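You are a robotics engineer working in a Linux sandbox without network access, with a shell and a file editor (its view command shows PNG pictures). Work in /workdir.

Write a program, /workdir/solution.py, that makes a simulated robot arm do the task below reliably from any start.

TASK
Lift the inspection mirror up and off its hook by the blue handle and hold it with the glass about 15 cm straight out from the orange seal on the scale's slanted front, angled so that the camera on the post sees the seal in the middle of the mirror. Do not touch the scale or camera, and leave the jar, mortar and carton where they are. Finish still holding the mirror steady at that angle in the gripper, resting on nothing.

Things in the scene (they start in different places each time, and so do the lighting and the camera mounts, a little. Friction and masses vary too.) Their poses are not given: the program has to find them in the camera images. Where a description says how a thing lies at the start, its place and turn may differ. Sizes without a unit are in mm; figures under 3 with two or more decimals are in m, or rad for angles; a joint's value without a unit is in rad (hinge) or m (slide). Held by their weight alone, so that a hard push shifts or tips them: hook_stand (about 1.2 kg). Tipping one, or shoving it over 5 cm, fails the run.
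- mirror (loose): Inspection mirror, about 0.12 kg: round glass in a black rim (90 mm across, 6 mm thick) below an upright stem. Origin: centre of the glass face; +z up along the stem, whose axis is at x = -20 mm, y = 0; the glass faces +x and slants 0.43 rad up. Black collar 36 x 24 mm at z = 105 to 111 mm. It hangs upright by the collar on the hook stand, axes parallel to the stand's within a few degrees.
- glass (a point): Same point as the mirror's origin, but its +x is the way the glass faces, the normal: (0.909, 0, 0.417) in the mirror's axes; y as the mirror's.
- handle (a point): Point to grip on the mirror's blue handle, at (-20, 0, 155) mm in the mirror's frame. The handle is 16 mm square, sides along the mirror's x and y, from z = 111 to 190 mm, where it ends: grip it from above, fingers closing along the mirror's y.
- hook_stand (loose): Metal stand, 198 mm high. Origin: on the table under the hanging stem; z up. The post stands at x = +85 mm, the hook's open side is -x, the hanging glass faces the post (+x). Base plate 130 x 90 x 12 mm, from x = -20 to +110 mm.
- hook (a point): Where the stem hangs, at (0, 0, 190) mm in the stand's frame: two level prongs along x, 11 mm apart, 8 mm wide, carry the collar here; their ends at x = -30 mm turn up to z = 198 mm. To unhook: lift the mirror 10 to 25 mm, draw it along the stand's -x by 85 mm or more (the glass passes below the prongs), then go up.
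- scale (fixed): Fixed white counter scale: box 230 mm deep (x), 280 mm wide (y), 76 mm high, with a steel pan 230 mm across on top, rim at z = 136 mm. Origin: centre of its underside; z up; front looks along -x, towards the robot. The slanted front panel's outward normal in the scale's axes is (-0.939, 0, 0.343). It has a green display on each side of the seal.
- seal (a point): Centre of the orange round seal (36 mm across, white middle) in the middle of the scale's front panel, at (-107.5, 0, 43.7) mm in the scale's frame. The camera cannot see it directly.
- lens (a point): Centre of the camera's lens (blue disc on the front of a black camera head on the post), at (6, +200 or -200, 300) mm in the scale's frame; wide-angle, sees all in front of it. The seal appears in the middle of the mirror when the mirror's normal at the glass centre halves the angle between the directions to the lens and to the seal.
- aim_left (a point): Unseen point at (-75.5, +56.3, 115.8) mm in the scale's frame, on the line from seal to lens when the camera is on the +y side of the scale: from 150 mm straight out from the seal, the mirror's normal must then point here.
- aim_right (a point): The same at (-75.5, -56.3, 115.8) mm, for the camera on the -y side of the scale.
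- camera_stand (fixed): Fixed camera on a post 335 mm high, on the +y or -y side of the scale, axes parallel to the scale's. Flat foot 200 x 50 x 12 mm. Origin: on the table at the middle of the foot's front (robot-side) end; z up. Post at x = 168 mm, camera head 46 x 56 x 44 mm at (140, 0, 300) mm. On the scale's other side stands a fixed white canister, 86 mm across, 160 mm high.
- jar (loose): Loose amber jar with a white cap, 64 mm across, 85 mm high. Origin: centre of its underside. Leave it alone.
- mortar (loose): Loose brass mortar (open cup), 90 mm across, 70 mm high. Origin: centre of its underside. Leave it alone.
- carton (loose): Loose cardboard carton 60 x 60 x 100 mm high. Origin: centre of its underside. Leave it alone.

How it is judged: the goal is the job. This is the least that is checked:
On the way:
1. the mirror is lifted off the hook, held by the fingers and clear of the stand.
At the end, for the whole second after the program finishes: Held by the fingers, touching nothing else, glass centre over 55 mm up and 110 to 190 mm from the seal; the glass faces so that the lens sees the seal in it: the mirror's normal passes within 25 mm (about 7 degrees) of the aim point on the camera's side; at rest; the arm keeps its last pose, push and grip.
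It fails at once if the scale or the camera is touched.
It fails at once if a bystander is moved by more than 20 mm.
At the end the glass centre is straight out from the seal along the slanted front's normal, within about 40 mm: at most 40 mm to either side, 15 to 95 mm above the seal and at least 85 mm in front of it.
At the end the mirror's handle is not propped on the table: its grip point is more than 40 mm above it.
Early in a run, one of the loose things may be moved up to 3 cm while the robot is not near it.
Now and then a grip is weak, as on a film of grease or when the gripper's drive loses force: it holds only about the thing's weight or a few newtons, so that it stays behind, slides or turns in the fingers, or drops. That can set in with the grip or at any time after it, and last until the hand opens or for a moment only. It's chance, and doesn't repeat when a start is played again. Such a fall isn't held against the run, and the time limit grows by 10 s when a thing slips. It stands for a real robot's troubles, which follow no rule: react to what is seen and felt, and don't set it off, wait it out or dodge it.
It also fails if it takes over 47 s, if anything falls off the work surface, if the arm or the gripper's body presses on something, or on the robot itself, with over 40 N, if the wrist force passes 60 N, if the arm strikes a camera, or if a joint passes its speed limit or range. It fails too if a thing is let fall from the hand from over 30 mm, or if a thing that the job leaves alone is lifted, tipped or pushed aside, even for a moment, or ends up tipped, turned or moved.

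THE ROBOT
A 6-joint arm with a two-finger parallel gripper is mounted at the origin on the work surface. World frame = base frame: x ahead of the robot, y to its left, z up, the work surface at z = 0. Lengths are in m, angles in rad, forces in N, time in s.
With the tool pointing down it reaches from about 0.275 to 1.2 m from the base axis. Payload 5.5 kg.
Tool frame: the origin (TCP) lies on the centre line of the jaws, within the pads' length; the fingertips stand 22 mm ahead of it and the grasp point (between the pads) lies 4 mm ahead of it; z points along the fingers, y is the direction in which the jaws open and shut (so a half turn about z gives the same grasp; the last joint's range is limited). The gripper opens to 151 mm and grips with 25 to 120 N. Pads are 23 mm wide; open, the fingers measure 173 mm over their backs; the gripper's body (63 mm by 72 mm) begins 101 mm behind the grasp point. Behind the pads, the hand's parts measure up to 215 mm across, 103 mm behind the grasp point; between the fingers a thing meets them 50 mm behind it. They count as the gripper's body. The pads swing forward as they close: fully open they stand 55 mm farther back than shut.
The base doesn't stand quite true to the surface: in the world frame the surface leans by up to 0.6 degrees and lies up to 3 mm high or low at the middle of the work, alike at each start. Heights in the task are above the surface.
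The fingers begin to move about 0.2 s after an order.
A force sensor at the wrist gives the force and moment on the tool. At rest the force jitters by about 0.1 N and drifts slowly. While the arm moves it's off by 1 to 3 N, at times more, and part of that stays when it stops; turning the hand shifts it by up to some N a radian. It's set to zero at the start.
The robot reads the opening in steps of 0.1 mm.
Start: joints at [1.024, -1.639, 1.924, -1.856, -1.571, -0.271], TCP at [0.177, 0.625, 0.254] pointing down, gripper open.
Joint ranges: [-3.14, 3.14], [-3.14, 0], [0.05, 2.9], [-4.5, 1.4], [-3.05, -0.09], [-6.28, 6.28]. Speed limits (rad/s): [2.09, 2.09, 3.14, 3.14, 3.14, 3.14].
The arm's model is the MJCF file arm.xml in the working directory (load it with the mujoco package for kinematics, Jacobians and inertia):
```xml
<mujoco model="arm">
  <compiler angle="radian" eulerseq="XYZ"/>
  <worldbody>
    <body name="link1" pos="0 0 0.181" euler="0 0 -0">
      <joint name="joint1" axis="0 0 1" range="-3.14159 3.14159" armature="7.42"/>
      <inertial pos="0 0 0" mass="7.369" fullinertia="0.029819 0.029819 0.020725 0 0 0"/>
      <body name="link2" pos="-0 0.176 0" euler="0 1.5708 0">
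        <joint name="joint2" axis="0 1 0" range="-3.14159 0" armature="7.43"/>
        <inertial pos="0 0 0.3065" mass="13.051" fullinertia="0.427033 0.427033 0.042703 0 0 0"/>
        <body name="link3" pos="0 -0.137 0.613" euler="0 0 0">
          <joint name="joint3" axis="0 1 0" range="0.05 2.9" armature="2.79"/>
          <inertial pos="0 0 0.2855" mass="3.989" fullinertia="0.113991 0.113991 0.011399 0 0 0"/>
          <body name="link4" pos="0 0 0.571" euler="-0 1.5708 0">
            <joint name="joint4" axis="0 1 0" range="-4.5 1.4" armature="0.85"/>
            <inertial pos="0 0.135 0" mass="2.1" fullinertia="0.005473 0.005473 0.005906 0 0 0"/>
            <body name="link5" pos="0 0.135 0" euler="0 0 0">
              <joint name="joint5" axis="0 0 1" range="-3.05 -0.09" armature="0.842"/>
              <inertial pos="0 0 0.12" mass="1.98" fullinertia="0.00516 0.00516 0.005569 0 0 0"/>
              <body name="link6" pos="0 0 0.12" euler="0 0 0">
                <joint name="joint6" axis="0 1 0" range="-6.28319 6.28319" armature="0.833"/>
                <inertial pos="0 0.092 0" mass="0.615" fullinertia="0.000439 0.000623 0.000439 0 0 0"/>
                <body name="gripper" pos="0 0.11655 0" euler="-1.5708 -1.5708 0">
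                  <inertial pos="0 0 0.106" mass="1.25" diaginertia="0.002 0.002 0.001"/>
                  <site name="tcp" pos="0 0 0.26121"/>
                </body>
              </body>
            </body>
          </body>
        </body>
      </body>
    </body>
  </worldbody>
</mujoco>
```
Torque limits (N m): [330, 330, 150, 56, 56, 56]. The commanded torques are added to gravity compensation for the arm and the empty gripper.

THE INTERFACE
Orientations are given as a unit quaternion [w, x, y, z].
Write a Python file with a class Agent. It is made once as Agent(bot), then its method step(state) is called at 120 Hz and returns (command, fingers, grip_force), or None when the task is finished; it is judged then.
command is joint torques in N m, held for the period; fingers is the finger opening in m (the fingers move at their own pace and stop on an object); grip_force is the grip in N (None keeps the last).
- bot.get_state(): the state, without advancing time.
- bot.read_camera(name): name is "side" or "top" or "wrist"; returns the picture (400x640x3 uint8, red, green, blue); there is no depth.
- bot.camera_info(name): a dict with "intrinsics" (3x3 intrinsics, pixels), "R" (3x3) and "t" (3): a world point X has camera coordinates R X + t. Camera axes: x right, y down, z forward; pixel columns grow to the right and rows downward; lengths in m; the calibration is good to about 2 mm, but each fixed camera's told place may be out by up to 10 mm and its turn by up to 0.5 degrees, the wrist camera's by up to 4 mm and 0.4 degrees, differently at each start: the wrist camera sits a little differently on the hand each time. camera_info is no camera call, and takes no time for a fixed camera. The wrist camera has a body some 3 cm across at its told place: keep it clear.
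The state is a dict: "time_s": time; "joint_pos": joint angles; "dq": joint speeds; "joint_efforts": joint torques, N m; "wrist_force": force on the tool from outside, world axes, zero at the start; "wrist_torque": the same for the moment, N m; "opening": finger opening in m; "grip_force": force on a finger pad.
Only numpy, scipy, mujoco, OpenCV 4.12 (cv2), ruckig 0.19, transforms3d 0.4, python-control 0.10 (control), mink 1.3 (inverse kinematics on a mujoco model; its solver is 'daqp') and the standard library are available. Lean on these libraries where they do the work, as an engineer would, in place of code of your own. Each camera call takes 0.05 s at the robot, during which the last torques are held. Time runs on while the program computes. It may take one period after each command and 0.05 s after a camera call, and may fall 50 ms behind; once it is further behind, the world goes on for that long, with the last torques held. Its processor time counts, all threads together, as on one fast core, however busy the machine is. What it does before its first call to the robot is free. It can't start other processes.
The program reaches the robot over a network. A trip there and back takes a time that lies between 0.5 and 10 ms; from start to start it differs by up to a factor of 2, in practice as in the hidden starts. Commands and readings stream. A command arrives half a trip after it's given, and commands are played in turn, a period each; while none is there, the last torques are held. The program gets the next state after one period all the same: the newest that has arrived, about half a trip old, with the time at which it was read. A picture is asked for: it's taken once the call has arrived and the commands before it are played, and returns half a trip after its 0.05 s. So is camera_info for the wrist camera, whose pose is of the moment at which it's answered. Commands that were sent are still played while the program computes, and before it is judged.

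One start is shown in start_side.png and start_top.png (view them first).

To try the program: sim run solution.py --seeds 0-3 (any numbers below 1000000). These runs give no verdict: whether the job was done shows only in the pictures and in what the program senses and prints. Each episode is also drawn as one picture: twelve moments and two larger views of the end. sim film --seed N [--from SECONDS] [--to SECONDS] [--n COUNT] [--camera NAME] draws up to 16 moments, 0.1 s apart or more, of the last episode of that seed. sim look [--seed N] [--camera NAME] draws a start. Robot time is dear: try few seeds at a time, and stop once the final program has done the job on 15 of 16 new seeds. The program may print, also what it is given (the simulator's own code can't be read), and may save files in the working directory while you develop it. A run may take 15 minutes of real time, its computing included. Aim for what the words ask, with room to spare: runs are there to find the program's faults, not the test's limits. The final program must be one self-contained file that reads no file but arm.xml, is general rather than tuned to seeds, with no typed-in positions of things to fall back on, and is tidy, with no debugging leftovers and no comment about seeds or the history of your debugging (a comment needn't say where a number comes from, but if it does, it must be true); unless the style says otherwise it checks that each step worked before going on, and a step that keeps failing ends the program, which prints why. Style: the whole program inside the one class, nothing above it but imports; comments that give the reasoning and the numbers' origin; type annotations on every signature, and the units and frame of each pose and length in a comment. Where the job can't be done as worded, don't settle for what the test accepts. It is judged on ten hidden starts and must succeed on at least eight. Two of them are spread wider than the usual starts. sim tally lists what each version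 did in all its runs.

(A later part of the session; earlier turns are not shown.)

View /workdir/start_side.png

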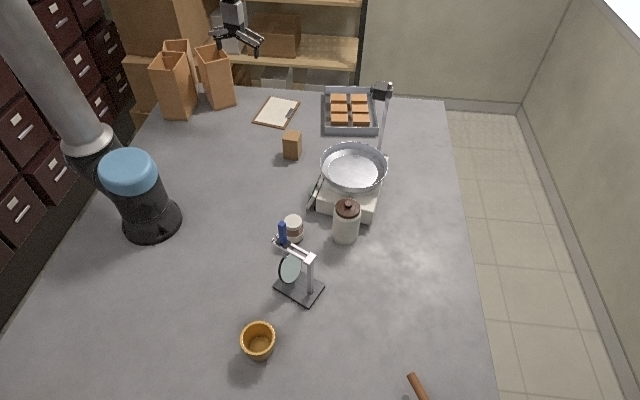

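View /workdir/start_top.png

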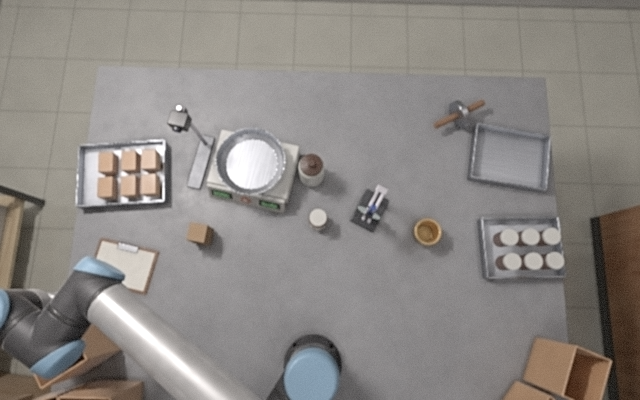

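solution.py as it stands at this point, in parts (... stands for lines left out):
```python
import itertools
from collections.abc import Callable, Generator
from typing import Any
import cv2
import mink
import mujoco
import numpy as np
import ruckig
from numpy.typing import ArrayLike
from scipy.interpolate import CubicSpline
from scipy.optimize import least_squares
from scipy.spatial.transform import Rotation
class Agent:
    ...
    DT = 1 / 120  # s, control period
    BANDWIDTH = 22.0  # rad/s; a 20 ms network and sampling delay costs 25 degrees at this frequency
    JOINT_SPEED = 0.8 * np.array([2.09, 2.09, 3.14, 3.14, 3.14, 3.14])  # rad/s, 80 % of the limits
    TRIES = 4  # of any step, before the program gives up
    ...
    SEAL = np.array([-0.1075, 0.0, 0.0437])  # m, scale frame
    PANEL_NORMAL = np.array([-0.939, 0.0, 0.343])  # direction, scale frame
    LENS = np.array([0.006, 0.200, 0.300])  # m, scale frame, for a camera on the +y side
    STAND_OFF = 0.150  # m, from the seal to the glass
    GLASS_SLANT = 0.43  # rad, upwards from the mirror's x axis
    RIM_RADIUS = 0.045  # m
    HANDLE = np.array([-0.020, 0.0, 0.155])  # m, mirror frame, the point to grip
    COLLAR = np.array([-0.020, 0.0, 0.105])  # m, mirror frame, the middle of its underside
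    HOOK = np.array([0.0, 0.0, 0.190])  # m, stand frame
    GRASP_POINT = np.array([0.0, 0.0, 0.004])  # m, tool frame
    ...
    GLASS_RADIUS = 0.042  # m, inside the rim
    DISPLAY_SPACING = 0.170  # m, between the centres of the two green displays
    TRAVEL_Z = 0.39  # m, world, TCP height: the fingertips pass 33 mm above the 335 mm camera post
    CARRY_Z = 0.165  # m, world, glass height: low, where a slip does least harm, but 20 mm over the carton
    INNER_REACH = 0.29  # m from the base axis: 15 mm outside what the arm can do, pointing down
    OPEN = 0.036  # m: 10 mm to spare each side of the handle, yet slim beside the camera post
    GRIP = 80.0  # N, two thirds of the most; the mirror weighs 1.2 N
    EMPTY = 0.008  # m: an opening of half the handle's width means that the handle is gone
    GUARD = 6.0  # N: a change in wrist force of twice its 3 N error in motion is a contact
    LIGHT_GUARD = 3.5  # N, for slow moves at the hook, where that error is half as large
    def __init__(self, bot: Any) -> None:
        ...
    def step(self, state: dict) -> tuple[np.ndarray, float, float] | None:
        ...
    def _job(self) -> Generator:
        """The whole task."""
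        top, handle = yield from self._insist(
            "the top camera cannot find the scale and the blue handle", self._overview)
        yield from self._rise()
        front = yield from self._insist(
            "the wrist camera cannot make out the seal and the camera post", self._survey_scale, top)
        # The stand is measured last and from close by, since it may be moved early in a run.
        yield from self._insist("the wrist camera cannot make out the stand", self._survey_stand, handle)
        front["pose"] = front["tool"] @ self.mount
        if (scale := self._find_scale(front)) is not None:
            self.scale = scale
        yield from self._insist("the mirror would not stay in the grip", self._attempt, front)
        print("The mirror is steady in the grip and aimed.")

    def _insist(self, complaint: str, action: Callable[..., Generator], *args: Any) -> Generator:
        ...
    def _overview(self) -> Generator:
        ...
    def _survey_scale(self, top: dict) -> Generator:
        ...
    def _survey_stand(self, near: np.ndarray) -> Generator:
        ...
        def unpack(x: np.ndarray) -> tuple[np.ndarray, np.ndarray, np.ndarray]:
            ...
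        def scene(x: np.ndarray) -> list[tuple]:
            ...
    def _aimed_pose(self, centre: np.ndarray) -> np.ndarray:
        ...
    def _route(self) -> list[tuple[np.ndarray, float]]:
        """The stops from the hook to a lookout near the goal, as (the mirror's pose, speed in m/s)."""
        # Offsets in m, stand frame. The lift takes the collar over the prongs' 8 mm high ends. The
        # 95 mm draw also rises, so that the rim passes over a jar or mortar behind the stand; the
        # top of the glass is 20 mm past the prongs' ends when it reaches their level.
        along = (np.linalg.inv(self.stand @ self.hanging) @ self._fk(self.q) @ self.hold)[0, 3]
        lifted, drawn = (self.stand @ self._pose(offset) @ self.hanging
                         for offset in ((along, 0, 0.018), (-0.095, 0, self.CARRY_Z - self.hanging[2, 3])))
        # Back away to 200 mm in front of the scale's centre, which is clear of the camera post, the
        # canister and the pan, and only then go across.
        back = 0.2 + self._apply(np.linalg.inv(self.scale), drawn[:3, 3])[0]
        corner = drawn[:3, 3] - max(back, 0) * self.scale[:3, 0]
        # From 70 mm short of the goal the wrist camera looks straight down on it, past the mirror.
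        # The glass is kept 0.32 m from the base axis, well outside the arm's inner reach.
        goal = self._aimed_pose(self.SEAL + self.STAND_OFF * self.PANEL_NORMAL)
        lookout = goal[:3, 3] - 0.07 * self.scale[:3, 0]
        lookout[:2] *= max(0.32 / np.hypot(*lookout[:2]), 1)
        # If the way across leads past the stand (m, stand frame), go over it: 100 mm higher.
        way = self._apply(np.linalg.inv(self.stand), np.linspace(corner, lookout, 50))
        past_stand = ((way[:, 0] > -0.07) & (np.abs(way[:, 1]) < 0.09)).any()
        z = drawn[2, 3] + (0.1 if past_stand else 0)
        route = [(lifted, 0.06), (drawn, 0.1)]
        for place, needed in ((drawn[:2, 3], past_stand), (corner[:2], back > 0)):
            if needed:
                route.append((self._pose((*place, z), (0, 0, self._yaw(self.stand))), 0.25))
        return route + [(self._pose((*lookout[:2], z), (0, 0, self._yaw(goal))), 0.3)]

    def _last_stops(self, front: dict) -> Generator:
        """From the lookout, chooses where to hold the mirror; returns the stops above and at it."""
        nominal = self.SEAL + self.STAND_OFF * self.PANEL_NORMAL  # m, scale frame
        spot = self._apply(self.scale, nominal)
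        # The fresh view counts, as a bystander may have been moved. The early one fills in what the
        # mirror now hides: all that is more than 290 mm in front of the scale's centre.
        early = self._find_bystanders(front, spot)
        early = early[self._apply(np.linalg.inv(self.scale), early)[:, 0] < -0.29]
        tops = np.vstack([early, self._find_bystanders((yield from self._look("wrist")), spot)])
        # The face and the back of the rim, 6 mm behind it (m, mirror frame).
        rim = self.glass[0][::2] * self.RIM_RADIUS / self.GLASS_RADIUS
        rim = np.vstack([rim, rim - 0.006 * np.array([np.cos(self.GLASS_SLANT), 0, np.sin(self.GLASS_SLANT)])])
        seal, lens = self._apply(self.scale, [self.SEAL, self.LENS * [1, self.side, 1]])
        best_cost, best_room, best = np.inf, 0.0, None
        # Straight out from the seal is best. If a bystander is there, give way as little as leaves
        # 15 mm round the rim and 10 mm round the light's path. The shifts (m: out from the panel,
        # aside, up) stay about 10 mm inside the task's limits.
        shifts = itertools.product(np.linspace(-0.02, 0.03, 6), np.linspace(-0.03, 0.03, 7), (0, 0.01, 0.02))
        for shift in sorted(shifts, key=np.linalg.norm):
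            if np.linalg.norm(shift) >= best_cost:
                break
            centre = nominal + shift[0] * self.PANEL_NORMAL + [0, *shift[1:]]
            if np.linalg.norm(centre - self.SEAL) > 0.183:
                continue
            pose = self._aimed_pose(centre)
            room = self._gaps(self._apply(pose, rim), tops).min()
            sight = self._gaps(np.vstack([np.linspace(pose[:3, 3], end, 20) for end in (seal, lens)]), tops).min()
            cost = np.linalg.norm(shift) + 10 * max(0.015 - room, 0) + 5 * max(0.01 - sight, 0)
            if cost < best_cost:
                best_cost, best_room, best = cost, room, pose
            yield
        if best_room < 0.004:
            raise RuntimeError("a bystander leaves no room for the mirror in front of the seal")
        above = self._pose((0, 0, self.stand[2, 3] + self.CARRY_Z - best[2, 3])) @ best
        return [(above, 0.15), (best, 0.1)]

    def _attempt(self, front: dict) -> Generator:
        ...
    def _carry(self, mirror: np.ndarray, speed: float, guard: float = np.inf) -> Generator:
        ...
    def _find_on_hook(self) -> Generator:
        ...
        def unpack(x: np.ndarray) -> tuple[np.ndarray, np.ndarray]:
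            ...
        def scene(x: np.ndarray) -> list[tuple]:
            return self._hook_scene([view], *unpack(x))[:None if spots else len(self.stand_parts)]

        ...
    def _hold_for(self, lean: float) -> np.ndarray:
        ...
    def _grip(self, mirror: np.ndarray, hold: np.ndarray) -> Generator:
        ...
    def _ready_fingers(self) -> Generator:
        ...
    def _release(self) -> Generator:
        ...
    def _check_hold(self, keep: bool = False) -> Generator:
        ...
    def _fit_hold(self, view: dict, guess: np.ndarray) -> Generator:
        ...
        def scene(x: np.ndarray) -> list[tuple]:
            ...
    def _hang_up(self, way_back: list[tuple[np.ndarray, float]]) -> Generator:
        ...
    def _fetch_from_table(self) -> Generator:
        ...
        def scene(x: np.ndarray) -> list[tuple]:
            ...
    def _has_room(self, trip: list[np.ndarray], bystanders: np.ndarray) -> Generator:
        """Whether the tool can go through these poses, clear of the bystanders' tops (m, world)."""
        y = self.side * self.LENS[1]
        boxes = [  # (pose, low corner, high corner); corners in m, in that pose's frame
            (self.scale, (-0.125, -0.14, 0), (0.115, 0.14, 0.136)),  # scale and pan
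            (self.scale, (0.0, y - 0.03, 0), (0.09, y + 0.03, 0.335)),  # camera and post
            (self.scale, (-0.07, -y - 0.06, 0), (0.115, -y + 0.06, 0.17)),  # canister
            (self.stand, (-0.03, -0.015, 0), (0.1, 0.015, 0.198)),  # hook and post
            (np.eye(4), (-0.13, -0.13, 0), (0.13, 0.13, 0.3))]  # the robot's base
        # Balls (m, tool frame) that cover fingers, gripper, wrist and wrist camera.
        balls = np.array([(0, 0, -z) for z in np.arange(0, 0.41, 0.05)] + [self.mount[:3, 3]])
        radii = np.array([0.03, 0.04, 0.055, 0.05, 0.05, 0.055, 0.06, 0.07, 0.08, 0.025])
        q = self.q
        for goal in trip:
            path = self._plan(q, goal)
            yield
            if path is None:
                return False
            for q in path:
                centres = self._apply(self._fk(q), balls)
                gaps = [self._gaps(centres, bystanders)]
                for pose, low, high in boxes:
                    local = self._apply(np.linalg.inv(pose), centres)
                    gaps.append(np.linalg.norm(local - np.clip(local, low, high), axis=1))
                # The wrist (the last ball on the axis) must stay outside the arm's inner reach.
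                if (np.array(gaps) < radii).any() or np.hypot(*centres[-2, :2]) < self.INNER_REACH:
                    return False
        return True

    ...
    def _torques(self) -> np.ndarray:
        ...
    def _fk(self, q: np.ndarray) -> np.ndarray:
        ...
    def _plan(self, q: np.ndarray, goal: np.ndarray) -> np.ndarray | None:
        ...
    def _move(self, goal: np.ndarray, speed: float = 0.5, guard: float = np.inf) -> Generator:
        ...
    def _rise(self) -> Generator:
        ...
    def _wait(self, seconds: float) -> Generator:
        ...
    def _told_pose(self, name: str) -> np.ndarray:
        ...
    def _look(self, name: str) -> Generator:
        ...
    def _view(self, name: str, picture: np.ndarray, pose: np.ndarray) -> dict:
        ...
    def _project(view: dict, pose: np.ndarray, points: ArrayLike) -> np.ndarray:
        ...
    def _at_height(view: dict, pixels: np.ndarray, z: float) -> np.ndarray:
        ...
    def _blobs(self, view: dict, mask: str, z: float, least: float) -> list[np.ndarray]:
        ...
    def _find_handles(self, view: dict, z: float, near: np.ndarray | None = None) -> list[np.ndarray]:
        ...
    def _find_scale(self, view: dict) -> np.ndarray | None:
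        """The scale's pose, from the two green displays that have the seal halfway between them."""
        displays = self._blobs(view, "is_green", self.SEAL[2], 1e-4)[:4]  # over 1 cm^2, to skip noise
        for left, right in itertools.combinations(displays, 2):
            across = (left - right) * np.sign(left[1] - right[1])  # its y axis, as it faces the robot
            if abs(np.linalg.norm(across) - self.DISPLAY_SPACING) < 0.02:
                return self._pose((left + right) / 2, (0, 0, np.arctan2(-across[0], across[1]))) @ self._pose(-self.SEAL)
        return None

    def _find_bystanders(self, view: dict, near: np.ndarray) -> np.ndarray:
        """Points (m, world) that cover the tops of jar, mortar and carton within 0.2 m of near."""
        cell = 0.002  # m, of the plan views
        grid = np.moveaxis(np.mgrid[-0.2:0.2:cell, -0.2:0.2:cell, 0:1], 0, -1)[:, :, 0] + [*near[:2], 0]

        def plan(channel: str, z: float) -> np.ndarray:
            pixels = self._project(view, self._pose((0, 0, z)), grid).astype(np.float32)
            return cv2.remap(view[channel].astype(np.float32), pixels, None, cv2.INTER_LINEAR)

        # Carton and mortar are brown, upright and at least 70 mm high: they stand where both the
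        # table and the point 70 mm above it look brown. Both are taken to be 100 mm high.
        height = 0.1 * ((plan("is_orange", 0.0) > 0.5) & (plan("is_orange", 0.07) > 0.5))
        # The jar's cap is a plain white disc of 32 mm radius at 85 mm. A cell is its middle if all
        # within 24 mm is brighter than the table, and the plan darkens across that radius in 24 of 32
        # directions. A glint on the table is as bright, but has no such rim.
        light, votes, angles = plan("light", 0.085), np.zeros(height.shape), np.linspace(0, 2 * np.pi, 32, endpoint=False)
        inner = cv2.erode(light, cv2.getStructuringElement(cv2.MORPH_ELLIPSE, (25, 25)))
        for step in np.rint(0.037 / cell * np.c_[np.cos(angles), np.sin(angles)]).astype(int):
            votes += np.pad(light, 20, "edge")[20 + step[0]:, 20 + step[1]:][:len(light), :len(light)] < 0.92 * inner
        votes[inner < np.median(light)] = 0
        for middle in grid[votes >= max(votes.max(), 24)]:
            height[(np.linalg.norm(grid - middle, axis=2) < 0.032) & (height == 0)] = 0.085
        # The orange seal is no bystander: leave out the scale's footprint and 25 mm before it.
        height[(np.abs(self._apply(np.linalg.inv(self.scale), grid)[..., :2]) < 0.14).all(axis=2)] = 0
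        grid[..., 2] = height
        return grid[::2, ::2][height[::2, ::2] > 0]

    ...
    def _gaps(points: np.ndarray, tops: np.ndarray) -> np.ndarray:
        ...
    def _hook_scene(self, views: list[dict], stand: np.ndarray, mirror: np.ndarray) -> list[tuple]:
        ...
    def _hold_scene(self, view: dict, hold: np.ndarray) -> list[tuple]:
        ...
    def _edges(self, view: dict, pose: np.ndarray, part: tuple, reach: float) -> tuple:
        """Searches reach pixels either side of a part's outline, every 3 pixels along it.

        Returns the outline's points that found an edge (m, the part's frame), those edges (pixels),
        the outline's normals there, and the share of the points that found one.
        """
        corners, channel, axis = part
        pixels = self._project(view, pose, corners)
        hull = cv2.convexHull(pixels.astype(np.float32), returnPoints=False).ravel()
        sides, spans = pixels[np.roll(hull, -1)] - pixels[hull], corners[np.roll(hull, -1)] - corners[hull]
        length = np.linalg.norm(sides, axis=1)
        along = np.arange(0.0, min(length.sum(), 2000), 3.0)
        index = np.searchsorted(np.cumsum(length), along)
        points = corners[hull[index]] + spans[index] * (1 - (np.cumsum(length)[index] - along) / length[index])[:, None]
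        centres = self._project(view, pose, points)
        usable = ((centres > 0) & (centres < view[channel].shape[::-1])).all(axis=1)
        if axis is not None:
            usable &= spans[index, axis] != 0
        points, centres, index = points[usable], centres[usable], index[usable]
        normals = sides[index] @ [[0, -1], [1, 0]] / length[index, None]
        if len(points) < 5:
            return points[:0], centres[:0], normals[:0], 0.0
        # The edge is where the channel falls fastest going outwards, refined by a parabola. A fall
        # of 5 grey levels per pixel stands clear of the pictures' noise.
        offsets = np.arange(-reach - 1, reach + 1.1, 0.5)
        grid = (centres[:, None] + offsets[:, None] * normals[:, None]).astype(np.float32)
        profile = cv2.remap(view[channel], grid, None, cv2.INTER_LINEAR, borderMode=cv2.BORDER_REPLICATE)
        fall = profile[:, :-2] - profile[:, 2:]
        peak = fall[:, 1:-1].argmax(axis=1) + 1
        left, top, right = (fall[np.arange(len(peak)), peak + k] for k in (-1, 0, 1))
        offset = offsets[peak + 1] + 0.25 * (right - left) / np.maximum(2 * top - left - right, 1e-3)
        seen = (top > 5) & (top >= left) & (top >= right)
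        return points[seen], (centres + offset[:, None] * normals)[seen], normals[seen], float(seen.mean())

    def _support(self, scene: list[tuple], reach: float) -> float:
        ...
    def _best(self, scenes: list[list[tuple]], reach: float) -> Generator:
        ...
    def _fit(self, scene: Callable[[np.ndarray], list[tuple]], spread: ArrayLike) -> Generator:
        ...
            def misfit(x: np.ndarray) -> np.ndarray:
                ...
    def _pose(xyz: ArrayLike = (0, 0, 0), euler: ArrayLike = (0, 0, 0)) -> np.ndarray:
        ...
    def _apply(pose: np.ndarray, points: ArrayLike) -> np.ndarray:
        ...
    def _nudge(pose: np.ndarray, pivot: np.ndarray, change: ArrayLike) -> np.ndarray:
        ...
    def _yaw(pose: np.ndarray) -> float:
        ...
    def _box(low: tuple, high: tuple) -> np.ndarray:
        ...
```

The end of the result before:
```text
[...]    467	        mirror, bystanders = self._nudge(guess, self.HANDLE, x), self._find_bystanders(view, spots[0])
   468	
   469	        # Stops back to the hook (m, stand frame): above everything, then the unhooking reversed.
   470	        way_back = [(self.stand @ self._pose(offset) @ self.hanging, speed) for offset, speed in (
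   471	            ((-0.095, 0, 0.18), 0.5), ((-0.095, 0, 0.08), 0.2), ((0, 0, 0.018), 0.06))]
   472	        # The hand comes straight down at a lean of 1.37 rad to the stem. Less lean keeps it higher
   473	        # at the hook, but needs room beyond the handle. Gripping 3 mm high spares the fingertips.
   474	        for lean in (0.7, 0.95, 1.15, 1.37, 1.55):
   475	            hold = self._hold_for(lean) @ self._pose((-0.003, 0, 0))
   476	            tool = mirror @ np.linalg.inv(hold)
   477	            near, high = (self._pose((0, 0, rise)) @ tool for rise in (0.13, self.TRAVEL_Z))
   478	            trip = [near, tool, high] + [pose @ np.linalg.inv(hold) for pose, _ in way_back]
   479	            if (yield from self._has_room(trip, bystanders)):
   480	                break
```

```bash
cd /workdir; python - <<'E'
s=open('solution.py').read()
def rep(a,b):
    global s
    assert s.count(a)==1,a
    s=s.replace(a,b)
rep("best_cost, best_room, best = np.inf, 0.0, None","best_cost, best_room, best_sight, best = np.inf, 0.0, 0.0, None")
rep("best_cost, best_room, best = cost, room, pose","best_cost, best_room, best_sight, best = cost, room, sight, pose")
rep('''        if best_room < 0.004:
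            raise RuntimeError("a bystander leaves no room for the mirror in front of the seal")
''','''        if best_room < 0.004:  # m, the spacing of the tops
            raise RuntimeError("a bystander leaves no room for the mirror in front of the seal")
        if best_sight < 0.004:
            print("A bystander may hide the seal from every allowed place of the mirror.")
''')
rep('''        print("The mirror is steady in the grip and aimed.")
''','''        glass = np.linalg.inv(self.scale) @ self._fk(self.state["joint_pos"]) @ self.hold
        print(f"The mirror is steady and aimed, at {np.rint(1000 * (glass[:3, 3] - self.SEAL))} mm from "
              f"the seal in the scale's axes, for the camera on the {'+y' if self.side > 0 else '-y'} side.")
''')
rep('''        light, votes, angles = plan("light", 0.085), np.zeros(height.shape), np.linspace(0, 2 * np.pi, 32, endpoint=False)
''','''        light, votes = plan("light", 0.085), np.zeros(height.shape)
        angles, padded = np.linspace(0, 2 * np.pi, 32, endpoint=False), np.pad(light, 20, "edge")
''')
rep('''        for step in np.rint(0.037 / cell * np.c_[np.cos(angles), np.sin(angles)]).astype(int):
            votes += np.pad(light, 20, "edge")[20 + step[0]:, 20 + step[1]:][:len(light), :len(light)] < 0.92 * inner
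''','''        for row, column in 20 + np.rint(0.037 / cell * np.c_[np.cos(angles), np.sin(angles)]).astype(int):
            votes += padded[row:row + len(light), column:column + len(light)] < 0.92 * inner
''')
rep('''                return self._pose((left + right) / 2, (0, 0, np.arctan2(-across[0], across[1]))) @ self._pose(-self.SEAL)
''','''                seal = self._pose((left + right) / 2, (0, 0, np.arctan2(-across[0], across[1])))
                return seal @ self._pose(-self.SEAL)
''')
rep('''        points = corners[hull[index]] + spans[index] * (1 - (np.cumsum(length)[index] - along) / length[index])[:, None]
''','''        share = 1 - (np.cumsum(length)[index] - along) / length[index]
        points = corners[hull[index]] + spans[index] * share[:, None]
''')
rep("# canister","# canister, placed as in the pictures") if s.count("# canister")==1 else rep("0.17)),  # canister","0.17)),  # canister, placed as in the pictures")
rep('''            return self._hook_scene([view], *unpack(x))[:None if spots else len(self.stand_parts)]
''','''            parts = self._hook_scene([view], *unpack(x))
            return parts if spots else parts[:len(self.stand_parts)]  # the stand's come first
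''')
open('solution.py','w').write(s)
E
sed -n '480,740p' solution.py; sim run solution.py --seeds 100-107 | cut -c1-200
```

```text
            hold = self._hold_for(lean) @ self._pose((-0.003, 0, 0))
            tool = mirror @ np.linalg.inv(hold)
            near, high = (self._pose((0, 0, rise)) @ tool for rise in (0.13, self.TRAVEL_Z))
            trip = [near, tool, high] + [pose @ np.linalg.inv(hold) for pose, _ in way_back]
            if (yield from self._has_room(trip, bystanders)):
                break
        else:
            raise RuntimeError("the hand has no safe way to take the fallen mirror back to the hook")
        yield from self._move(near)
        if (yield from self._grip(mirror, hold)):
            yield from self._move(high, 0.45)
            yield from self._hang_up(way_back)

    def _has_room(self, trip: list[np.ndarray], bystanders: np.ndarray) -> Generator:
        """Whether the tool can go through these poses, clear of the bystanders' tops (m, world)."""
        y = self.side * self.LENS[1]
        boxes = [  # (pose, low corner, high corner); corners in m, in that pose's frame
            (self.scale, (-0.125, -0.14, 0), (0.115, 0.14, 0.136)),  # scale and pan
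            (self.scale, (0.0, y - 0.03, 0), (0.09, y + 0.03, 0.335)),  # camera and post
            (self.scale, (-0.07, -y - 0.06, 0), (0.115, -y + 0.06, 0.17)),  # canister, placed as in the pictures
            (self.stand, (-0.03, -0.015, 0), (0.1, 0.015, 0.198)),  # hook and post
            (np.eye(4), (-0.13, -0.13, 0), (0.13, 0.13, 0.3))]  # the robot's base
        # Balls (m, tool frame) that cover fingers, gripper, wrist and wrist camera.
        balls = np.array([(0, 0, -z) for z in np.arange(0, 0.41, 0.05)] + [self.mount[:3, 3]])
        radii = np.array([0.03, 0.04, 0.055, 0.05, 0.05, 0.055, 0.06, 0.07, 0.08, 0.025])
        q = self.q
        for goal in trip:
            path = self._plan(q, goal)
            yield
            if path is None:
                return False
            for q in path:
                centres = self._apply(self._fk(q), balls)
                gaps = [self._gaps(centres, bystanders)]
                for pose, low, high in boxes:
                    local = self._apply(np.linalg.inv(pose), centres)
                    gaps.append(np.linalg.norm(local - np.clip(local, low, high), axis=1))
                # The wrist (the last ball on the axis) must stay outside the arm's inner reach.
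                if (np.array(gaps) < radii).any() or np.hypot(*centres[-2, :2]) < self.INNER_REACH:
                    return False
        return True

    # ------------------------------------------------------------------ motion

    def _torques(self) -> np.ndarray:
        """Computed-torque control (N m); the integral takes up friction and the mirror's weight."""
        error, w = self.q - self.state["joint_pos"], self.BANDWIDTH
        self.integral += 4 * w * w * error * self.DT  # acts below 4 rad/s, well under the bandwidth
        self.data.qpos[:], self.data.qvel[:] = self.state["joint_pos"], self.dq
        self.data.qacc[:] = self.ddq + w * w * error + 1.7 * w * (self.dq - self.state["dq"]) + self.integral
        mujoco.mj_inverse(self.model, self.data)
        return self.data.qfrc_inverse.copy()

    def _fk(self, q: np.ndarray) -> np.ndarray:
        """The tool's pose at these joint angles (rad)."""
        self.ik_state.update(q)
        return self.ik_state.get_transform_frame_to_world("tcp", "site").as_matrix()

    def _plan(self, q: np.ndarray, goal: np.ndarray) -> np.ndarray | None:
        """Joint angles (rad) along the tool's straight line from q to a pose; None if out of reach."""
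        start = self._fk(q)
        shift = goal[:3, 3] - start[:3, 3]
        # The hand never turns through a heading of -2 rad (towards the robot's right rear), so
        # turns cannot add up and wind the last joint out. Pointing down reverses y, hence the pi.
        first, last = ((self._yaw(pose) + np.pi + 2) % (2 * np.pi) for pose in (start, goal))
        turn = last - first
        tilt = Rotation.from_matrix((self._pose(euler=(0, 0, turn)) @ start)[:3, :3].T @ goal[:3, :3]).as_rotvec()
        nearest = min(self.INNER_REACH, np.hypot(*start[:2, 3]), np.hypot(*goal[:2, 3]))
        path = [q]
        count = 4 + int(np.linalg.norm(shift) / 0.05 + (abs(turn) + np.linalg.norm(tilt)) / 0.4)
        for share in np.linspace(0, 1, count)[1:]:
            tool = self._pose(start[:3, 3] + share * shift, (0, 0, share * turn))
            tool[:3, :3] = tool[:3, :3] @ start[:3, :3] @ Rotation.from_rotvec(share * tilt).as_matrix()
            tool[:2, 3] *= max(nearest / np.hypot(*tool[:2, 3]), 1)  # bend round the robot's base
            self.ik_task.set_target(mink.SE3.from_matrix(tool))
            for _ in range(10):
                change = mink.solve_ik(self.ik_state, [self.ik_task], 1.0, "daqp", 1e-9, limits=self.ik_limits)
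                self.ik_state.integrate_inplace(change, 1.0)
                if np.abs(self.ik_task.compute_error(self.ik_state)).max() < 2e-5:
                    break
            else:
                return None
            path.append(self.ik_state.q)
        return np.array(path)

    def _move(self, goal: np.ndarray, speed: float = 0.5, guard: float = np.inf) -> Generator:
        """Moves the tool straight to a pose at up to speed (m/s); says whether it got there.

        It stops short if the wrist force changes by more than guard (N).
        """
        path = self._plan(self.q, goal)
        if path is None:
            raise RuntimeError(f"the tool cannot reach {goal[:3, 3].round(3)}")
        spline = CubicSpline(np.linspace(0, 1, len(path)), path)
        # The share of the way covered per second is set by the tool's speed or by the busiest joint;
        # that pace is reached in 0.4 s, which keeps the load on the grip small.
        pace = 1 / max(np.linalg.norm(goal[:3, 3] - self._fk(self.q)[:3, 3]) / speed, 0.1,
                       (np.abs(spline(np.linspace(0, 1, 50), 1)) / self.JOINT_SPEED).max())
        limits, profile = ruckig.InputParameter(1), ruckig.Trajectory(1)
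        limits.current_position, limits.target_position = [0.0], [1.0]
        limits.max_velocity, limits.max_acceleration, limits.max_jerk = [pace], [4 * pace], [30 * pace]
        ruckig.Ruckig(1).calculate(limits, profile)
        before, push = np.array(self.state["wrist_force"]), np.zeros(3)  # N, world
        for t in np.arange(self.DT, profile.duration + self.DT, self.DT):
            (s,), (ds,), (dds,) = profile.at_time(min(t, profile.duration))
            self.q, self.dq, self.ddq = spline(s), spline(s, 1) * ds, spline(s, 2) * ds**2 + spline(s, 1) * dds
            yield
            push += 0.3 * (self.state["wrist_force"] - before - push)  # smoothed over 3 periods
            if np.linalg.norm(push) > guard:
                break
            # Half the 60 N that the wrist may take, or ten times the usual tracking error (rad).
            if np.linalg.norm(push) > 30 or np.abs(self.q - self.state["joint_pos"]).max() > 0.02:
                raise RuntimeError("the arm has run into something")
        self.dq, self.ddq = np.zeros(6), np.zeros(6)
        return bool(np.linalg.norm(push) <= guard)

    def _rise(self) -> Generator:
        """Takes the tool straight up to the travel height."""
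        tool = self._fk(self.q)
        if tool[2, 3] < self.TRAVEL_Z:
            yield from self._move(self._pose((0, 0, self.TRAVEL_Z - tool[2, 3])) @ tool, 0.35)

    def _wait(self, seconds: float) -> Generator:
        """Holds still."""
        for _ in range(round(seconds / self.DT)):
            yield

    # ------------------------------------------------------------------ vision

    def _told_pose(self, name: str) -> np.ndarray:
        """A camera's pose by its calibration."""
        info, inverse = self.bot.camera_info(name), np.eye(4)
        inverse[:3, :3], inverse[:3, 3] = info["R"], info["t"]
        return np.linalg.inv(inverse)

    def _look(self, name: str) -> Generator:
        """Lets the arm settle and returns a view, along with the tool's pose at that moment."""
        yield from self._wait(0.08)
        tool = self._fk(self.state["joint_pos"])
        pose = tool @ self.mount if name == "wrist" else self._told_pose(name)
        view = {**self._view(name, self.bot.read_camera(name), pose), "tool": tool}
        yield
        return view

    def _view(self, name: str, picture: np.ndarray, pose: np.ndarray) -> dict:
        """Splits a picture, taken by a camera of that pose, into channels and colour masks."""
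        red, green, blue = cv2.split(cv2.GaussianBlur(picture.astype(np.float32), (0, 0), 0.7))
        light = (red + green + blue) / 3
        # The thresholds come from pictures of the scene. Shares of the brightness hold in shadow
        # too, and the robot's own pale blue caps have too much green to pass for the handle.
        return {"K": self.intrinsics[name], "pose": pose, "light": light, "dark": -light,
                "blue": blue - (red + green) / 2,
                "is_blue": (blue - green > np.maximum(12, 0.13 * light)) & (blue - green > 2 * (green - red)),
                "is_green": green - np.maximum(red, blue) > 3 + 0.06 * light,
                "is_orange": red - blue > 8 + 0.12 * light}

    @staticmethod
    def _project(view: dict, pose: np.ndarray, points: ArrayLike) -> np.ndarray:
        """The pixels of points (m) that are given in the frame of a pose."""
        camera = view["pose"]
        pixel = (Agent._apply(pose, points) - camera[:3, 3]) @ camera[:3, :3] @ view["K"].T
        return pixel[..., :2] / pixel[..., 2:]

    @staticmethod
    def _at_height(view: dict, pixels: np.ndarray, z: float) -> np.ndarray:
        """The points (m, world) at height z that lie behind these pixels (n x 2)."""
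        camera = view["pose"]
        rays = np.c_[pixels, np.ones(len(pixels))] @ (camera[:3, :3] @ np.linalg.inv(view["K"])).T
        return camera[:3, 3] + rays * (z - camera[2, 3]) / rays[:, 2:]

    def _blobs(self, view: dict, mask: str, z: float, least: float) -> list[np.ndarray]:
        """Centres (m, world) at height z of a mask's blobs of over least m^2, largest first."""
        _, _, stats, pixels = cv2.connectedComponentsWithStats(view[mask].astype(np.uint8))
        centres = self._at_height(view, pixels[1:], z)
        depth = (centres - view["pose"][:3, 3]) @ view["pose"][:3, 2]
        areas = stats[1:, cv2.CC_STAT_AREA] * (depth / view["K"][0, 0]) ** 2
        # Only what is ahead of the base, within the arm's 1.2 m reach, belongs to the work.
        return [centres[i] for i in np.argsort(-areas)
                if areas[i] > least and depth[i] > 0 and centres[i, 0] > 0.1 and np.hypot(*centres[i, :2]) < 1.2]

    def _find_handles(self, view: dict, z: float, near: np.ndarray | None = None) -> list[np.ndarray]:
        """Blue things (m, world) at height z, largest first; if near is given, within 80 mm of it."""
        # The least that shows of the handle is its 16 mm square end; a quarter of that is asked for.
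        return [spot for spot in self._blobs(view, "is_blue", z, 0.016**2 / 4)
                if near is None or np.linalg.norm(spot - near) < 0.08]

    def _find_scale(self, view: dict) -> np.ndarray | None:
        """The scale's pose, from the two green displays that have the seal halfway between them."""
        displays = self._blobs(view, "is_green", self.SEAL[2], 1e-4)[:4]  # over 1 cm^2, to skip noise
        for left, right in itertools.combinations(displays, 2):
            across = (left - right) * np.sign(left[1] - right[1])  # its y axis, as it faces the robot
            if abs(np.linalg.norm(across) - self.DISPLAY_SPACING) < 0.02:
                seal = self._pose((left + right) / 2, (0, 0, np.arctan2(-across[0], across[1])))
                return seal @ self._pose(-self.SEAL)
        return None

    def _find_bystanders(self, view: dict, near: np.ndarray) -> np.ndarray:
        """Points (m, world) that cover the tops of jar, mortar and carton within 0.2 m of near."""
        cell = 0.002  # m, of the plan views
        grid = np.moveaxis(np.mgrid[-0.2:0.2:cell, -0.2:0.2:cell, 0:1], 0, -1)[:, :, 0] + [*near[:2], 0]

        def plan(channel: str, z: float) -> np.ndarray:
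            pixels = self._project(view, self._pose((0, 0, z)), grid).astype(np.float32)
            return cv2.remap(view[channel].astype(np.float32), pixels, None, cv2.INTER_LINEAR)

        # Carton and mortar are brown, upright and at least 70 mm high: they stand where both the
        # table and the point 70 mm above it look brown. Both are taken to be 100 mm high.
        height = 0.1 * ((plan("is_orange", 0.0) > 0.5) & (plan("is_orange", 0.07) > 0.5))
        # The jar's cap is a plain white disc of 32 mm radius at 85 mm. A cell is its middle if all
        # within 24 mm is brighter than the table, and the plan darkens across that radius in 24 of 32
        # directions. A glint on the table is as bright, but has no such rim.
        light, votes = plan("light", 0.085), np.zeros(height.shape)
        angles, padded = np.linspace(0, 2 * np.pi, 32, endpoint=False), np.pad(light, 20, "edge")
        inner = cv2.erode(light, cv2.getStructuringElement(cv2.MORPH_ELLIPSE, (25, 25)))
        for row, column in 20 + np.rint(0.037 / cell * np.c_[np.cos(angles), np.sin(angles)]).astype(int):
            votes += padded[row:row + len(light), column:column + len(light)] < 0.92 * inner
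        votes[inner < np.median(light)] = 0
        for middle in grid[votes >= max(votes.max(), 24)]:
            height[(np.linalg.norm(grid - middle, axis=2) < 0.032) & (height == 0)] = 0.085
        # The orange seal is no bystander: leave out the scale's footprint and 25 mm before it.
        height[(np.abs(self._apply(np.linalg.inv(self.scale), grid)[..., :2]) < 0.14).all(axis=2)] = 0
        grid[..., 2] = height
        return grid[::2, ::2][height[::2, ::2] > 0]

    @staticmethod
    def _gaps(points: np.ndarray, tops: np.ndarray) -> np.ndarray:
        """Each point's distance (m, at most 1) from the nearest upright column below one of the tops."""
        offset = points[:, None] - tops
        offset[..., 2] = np.maximum(offset[..., 2], 0)
        return np.linalg.norm(offset, axis=2).min(axis=1, initial=1.0)

    def _hook_scene(self, views: list[dict], stand: np.ndarray, mirror: np.ndarray) -> list[tuple]:
        """What the views should show of a stand and a mirror of these poses, as (view, pose, part)."""
        scene = [(view, stand, part) for view in views for part in self.stand_parts]
        scene += [(view, mirror, self.handle) for view in views]
        # The glass slants upwards: it shows well to a camera in front of it and edge-on from behind.
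        return scene + [(view, mirror, self.glass) for view in views
                        if (view["pose"][:3, 3] - mirror[:3, 3]) @ mirror[:3, 0] > 0]

    def _hold_scene(self, view: dict, hold: np.ndarray) -> list[tuple]:
        """What a view should show of a gripped mirror; both poses are in the tool frame."""
        return [(view, hold, self.glass), (view, hold, self.handle_ends)]

    def _edges(self, view: dict, pose: np.ndarray, part: tuple, reach: float) -> tuple:
        """Searches reach pixels either side of a part's outline, every 3 pixels along it.

        Returns the outline's points that found an edge (m, the part's frame), those edges (pixels),
        the outline's normals there, and the share of the points that found one.
        """
        corners, channel, axis = part
        pixels = self._project(view, pose, corners)
        hull = cv2.convexHull(pixels.astype(np.float32), returnPoints=False).ravel()
        sides, spans = pixels[np.roll(hull, -1)] - pixels[hull], corners[np.roll(hull, -1)] - corners[hull]
        length = np.linalg.norm(sides, axis=1)
        along = np.arange(0.0, min(length.sum(), 2000), 3.0)
        index = np.searchsorted(np.cumsum(length), along)
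        share = 1 - (np.cumsum(length)[index] - along) / length[index]
        points = corners[hull[index]] + spans[index] * share[:, None]
        centres = self._project(view, pose, points)
        usable = ((centres > 0) & (centres < view[channel].shape[::-1])).all(axis=1)
        if axis is not None:
seed 100: ran (6.09 s)
  peaks (forces smoothed over 0.04 s; joint_speed as a share of its limit): {'wrist_N': 3.86, 'joint_speed': 0.8}
  printed:
    Giving up: the arm has run into something.
seed 101: ran (3.51 s)
  peaks (forces smoothed over 0.04 s; joint_speed as a share of its limit): {'wrist_N': 18.91, 'joint_speed': 0.77}
  printed:
    Giving up: the arm has run into something.
seed 102: ran (5.98 s)
  peaks (forces smoothed over 0.04 s; joint_speed as a share of its limit): {'wrist_N': 3.76, 'joint_speed': 0.8}
  printed:
    Giving up: the arm has run into something.
seed 103: ran (3.73 s)
  peaks (forces smoothed over 0.04 s; joint_speed as a share of its limit): {'wrist_N': 16.54, 'joint_speed': 0.77}
  printed:
    Giving up: the arm has run into something.
seed 104: ran (3.3 s)
  peaks (forces smoothed over 0.04 s; joint_speed as a share of its limit): {'wrist_N': 21.51, 'joint_speed': 0.77}
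  printed:
    Giving up: the arm has run into something.
seed 105: ran (6.04 s)
  peaks (forces smoothed over 0.04 s; joint_speed as a share of its limit): {'wrist_N': 3.72, 'joint_speed': 0.8}
  printed:
    Giving up: the arm has run into something.
seed 106: ran (3.36 s)
  peaks (forces smoothed over 0.04 s; joint_speed as a share of its limit): {'wrist_N': 20.56, 'joint_speed': 0.77}
  printed:
    Giving up: the arm has run into something.
seed 107: ran (3.39 s)
  peaks (forces smoothed over 0.04 s; joint_speed as a share of its limit): {'wrist_N': 20.01, 'joint_speed': 0.77}
  printed:
    Giving up: the arm has run into something.
seed 100 drawn, picture: /workdir/pics/film_52_100.png
seed 101 drawn, picture: /workdir/pics/film_52_101.png
seed 102 drawn, picture: /workdir/pics/film_52_102.png
seed 103 drawn, picture: /workdir/pics/film_52_103.png
seed 104 drawn, picture: /workdir/pics/film_52_104.png
seed 105 drawn, picture: /workdir/pics/film_52_105.png
seed 106 drawn, picture: /workdir/pics/film_52_106.png
seed 107 drawn, picture: /workdir/pics/film_52_107.png
8 run
```

```bash
cd /workdir; python - <<'E'
s=open('solution.py').read()
blk='''            # Half the 60 N that the wrist may take, or ten times the usual tracking error (rad).
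            if np.linalg.norm(push) > 30 or np.abs(self.q - self.state["joint_pos"]).max() > 0.02:
                raise RuntimeError("the arm has run into something")
'''
s=s.replace(blk,'')
a="spline(s, 1) * dds\n"
assert s.count(a)==1
s=s.replace(a,a+blk.replace("ten times the usual tracking error (rad)","a lag (rad) of several periods at full speed").replace("> 0.02:","> 0.08:"))
s=s.replace("Agent._apply(pose, points) - camera","Agent._apply(pose, points) - camera")
open('solution.py','w').write(s)
E
sim run solution.py --seeds 100 | cut -c1-200
```

```text
seed 100: ran (31.55 s)
  peaks (forces smoothed over 0.04 s; joint_speed as a share of its limit): {'wrist_N': 9.35, 'joint_speed': 0.8}
  printed:
    The grip is weak: hanging the mirror up to grip it afresh.
    The grip is weak: hanging the mirror up to grip it afresh.
    The mirror is steady and aimed, at [-141.   -0.   51.] mm from the seal in the scale's axes, for the camera on the +y side.
seed 100 drawn, picture: /workdir/pics/film_53_100.png
1 run
```

```bash
cd /workdir; sim run solution.py --seeds 200-207 | cut -c1-200
```

View /workdir/pics/film_53_100.png

```text
seed 200: ran (31.72 s)
  peaks (forces smoothed over 0.04 s; joint_speed as a share of its limit): {'wrist_N': 14.96, 'joint_speed': 0.8}
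  printed:
    The grip is weak: hanging the mirror up to grip it afresh.
    The grip is weak: hanging the mirror up to grip it afresh.
    The mirror is steady and aimed, at [-141.    0.   51.] mm from the seal in the scale's axes, for the camera on the +y side.
seed 201: ran (24.49 s)
  peaks (forces smoothed over 0.04 s; joint_speed as a share of its limit): {'wrist_N': 13.48, 'joint_speed': 0.8}
  printed:
    The grip is weak: hanging the mirror up to grip it afresh.
    The mirror is steady and aimed, at [-141.    0.   51.] mm from the seal in the scale's axes, for the camera on the +y side.
seed 202: ran (18.78 s)
  peaks (forces smoothed over 0.04 s; joint_speed as a share of its limit): {'wrist_N': 12.97, 'joint_speed': 0.8}
  printed:
    The mirror is steady and aimed, at [-141.   -0.   51.] mm from the seal in the scale's axes, for the camera on the -y side.
seed 203: ran (19.42 s)
  peaks (forces smoothed over 0.04 s; joint_speed as a share of its limit): {'wrist_N': 10.01, 'joint_speed': 0.8}
  printed:
    The mirror is steady and aimed, at [-141.   -0.   51.] mm from the seal in the scale's axes, for the camera on the +y side.
seed 204: ran (31.43 s)
  peaks (forces smoothed over 0.04 s; joint_speed as a share of its limit): {'wrist_N': 14.08, 'joint_speed': 0.8}
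  printed:
    The grip is weak: hanging the mirror up to grip it afresh.
    The grip is weak: hanging the mirror up to grip it afresh.
    The mirror is steady and aimed, at [-141.    0.   52.] mm from the seal in the scale's axes, for the camera on the +y side.
seed 205: ran (19.45 s)
  peaks (forces smoothed over 0.04 s; joint_speed as a share of its limit): {'wrist_N': 13.42, 'joint_speed': 0.8}
  printed:
    The mirror is steady and aimed, at [-141.    0.   51.] mm from the seal in the scale's axes, for the camera on the +y side.
seed 206: ran (20.17 s)
  peaks (forces smoothed over 0.04 s; joint_speed as a share of its limit): {'wrist_N': 13.6, 'joint_speed': 0.8}
  printed:
    The mirror is steady and aimed, at [-141.   -0.   51.] mm from the seal in the scale's axes, for the camera on the -y side.
seed 207: ran (18.87 s)
  peaks (forces smoothed over 0.04 s; joint_speed as a share of its limit): {'wrist_N': 14.38, 'joint_speed': 0.8}
  printed:
    The mirror is steady and aimed, at [-141.   -0.   51.] mm from the seal in the scale's axes, for the camera on the -y side.
seed 200 drawn, picture: /workdir/pics/film_61_200.png
seed 201 drawn, picture: /workdir/pics/film_61_201.png
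seed 202 drawn, picture: /workdir/pics/film_61_202.png
seed 203 drawn, picture: /workdir/pics/film_61_203.png
seed 204 drawn, picture: /workdir/pics/film_61_204.png
seed 205 drawn, picture: /workdir/pics/film_61_205.png
seed 206 drawn, picture: /workdir/pics/film_61_206.png
seed 207 drawn, picture: /workdir/pics/film_61_207.png
8 run
```

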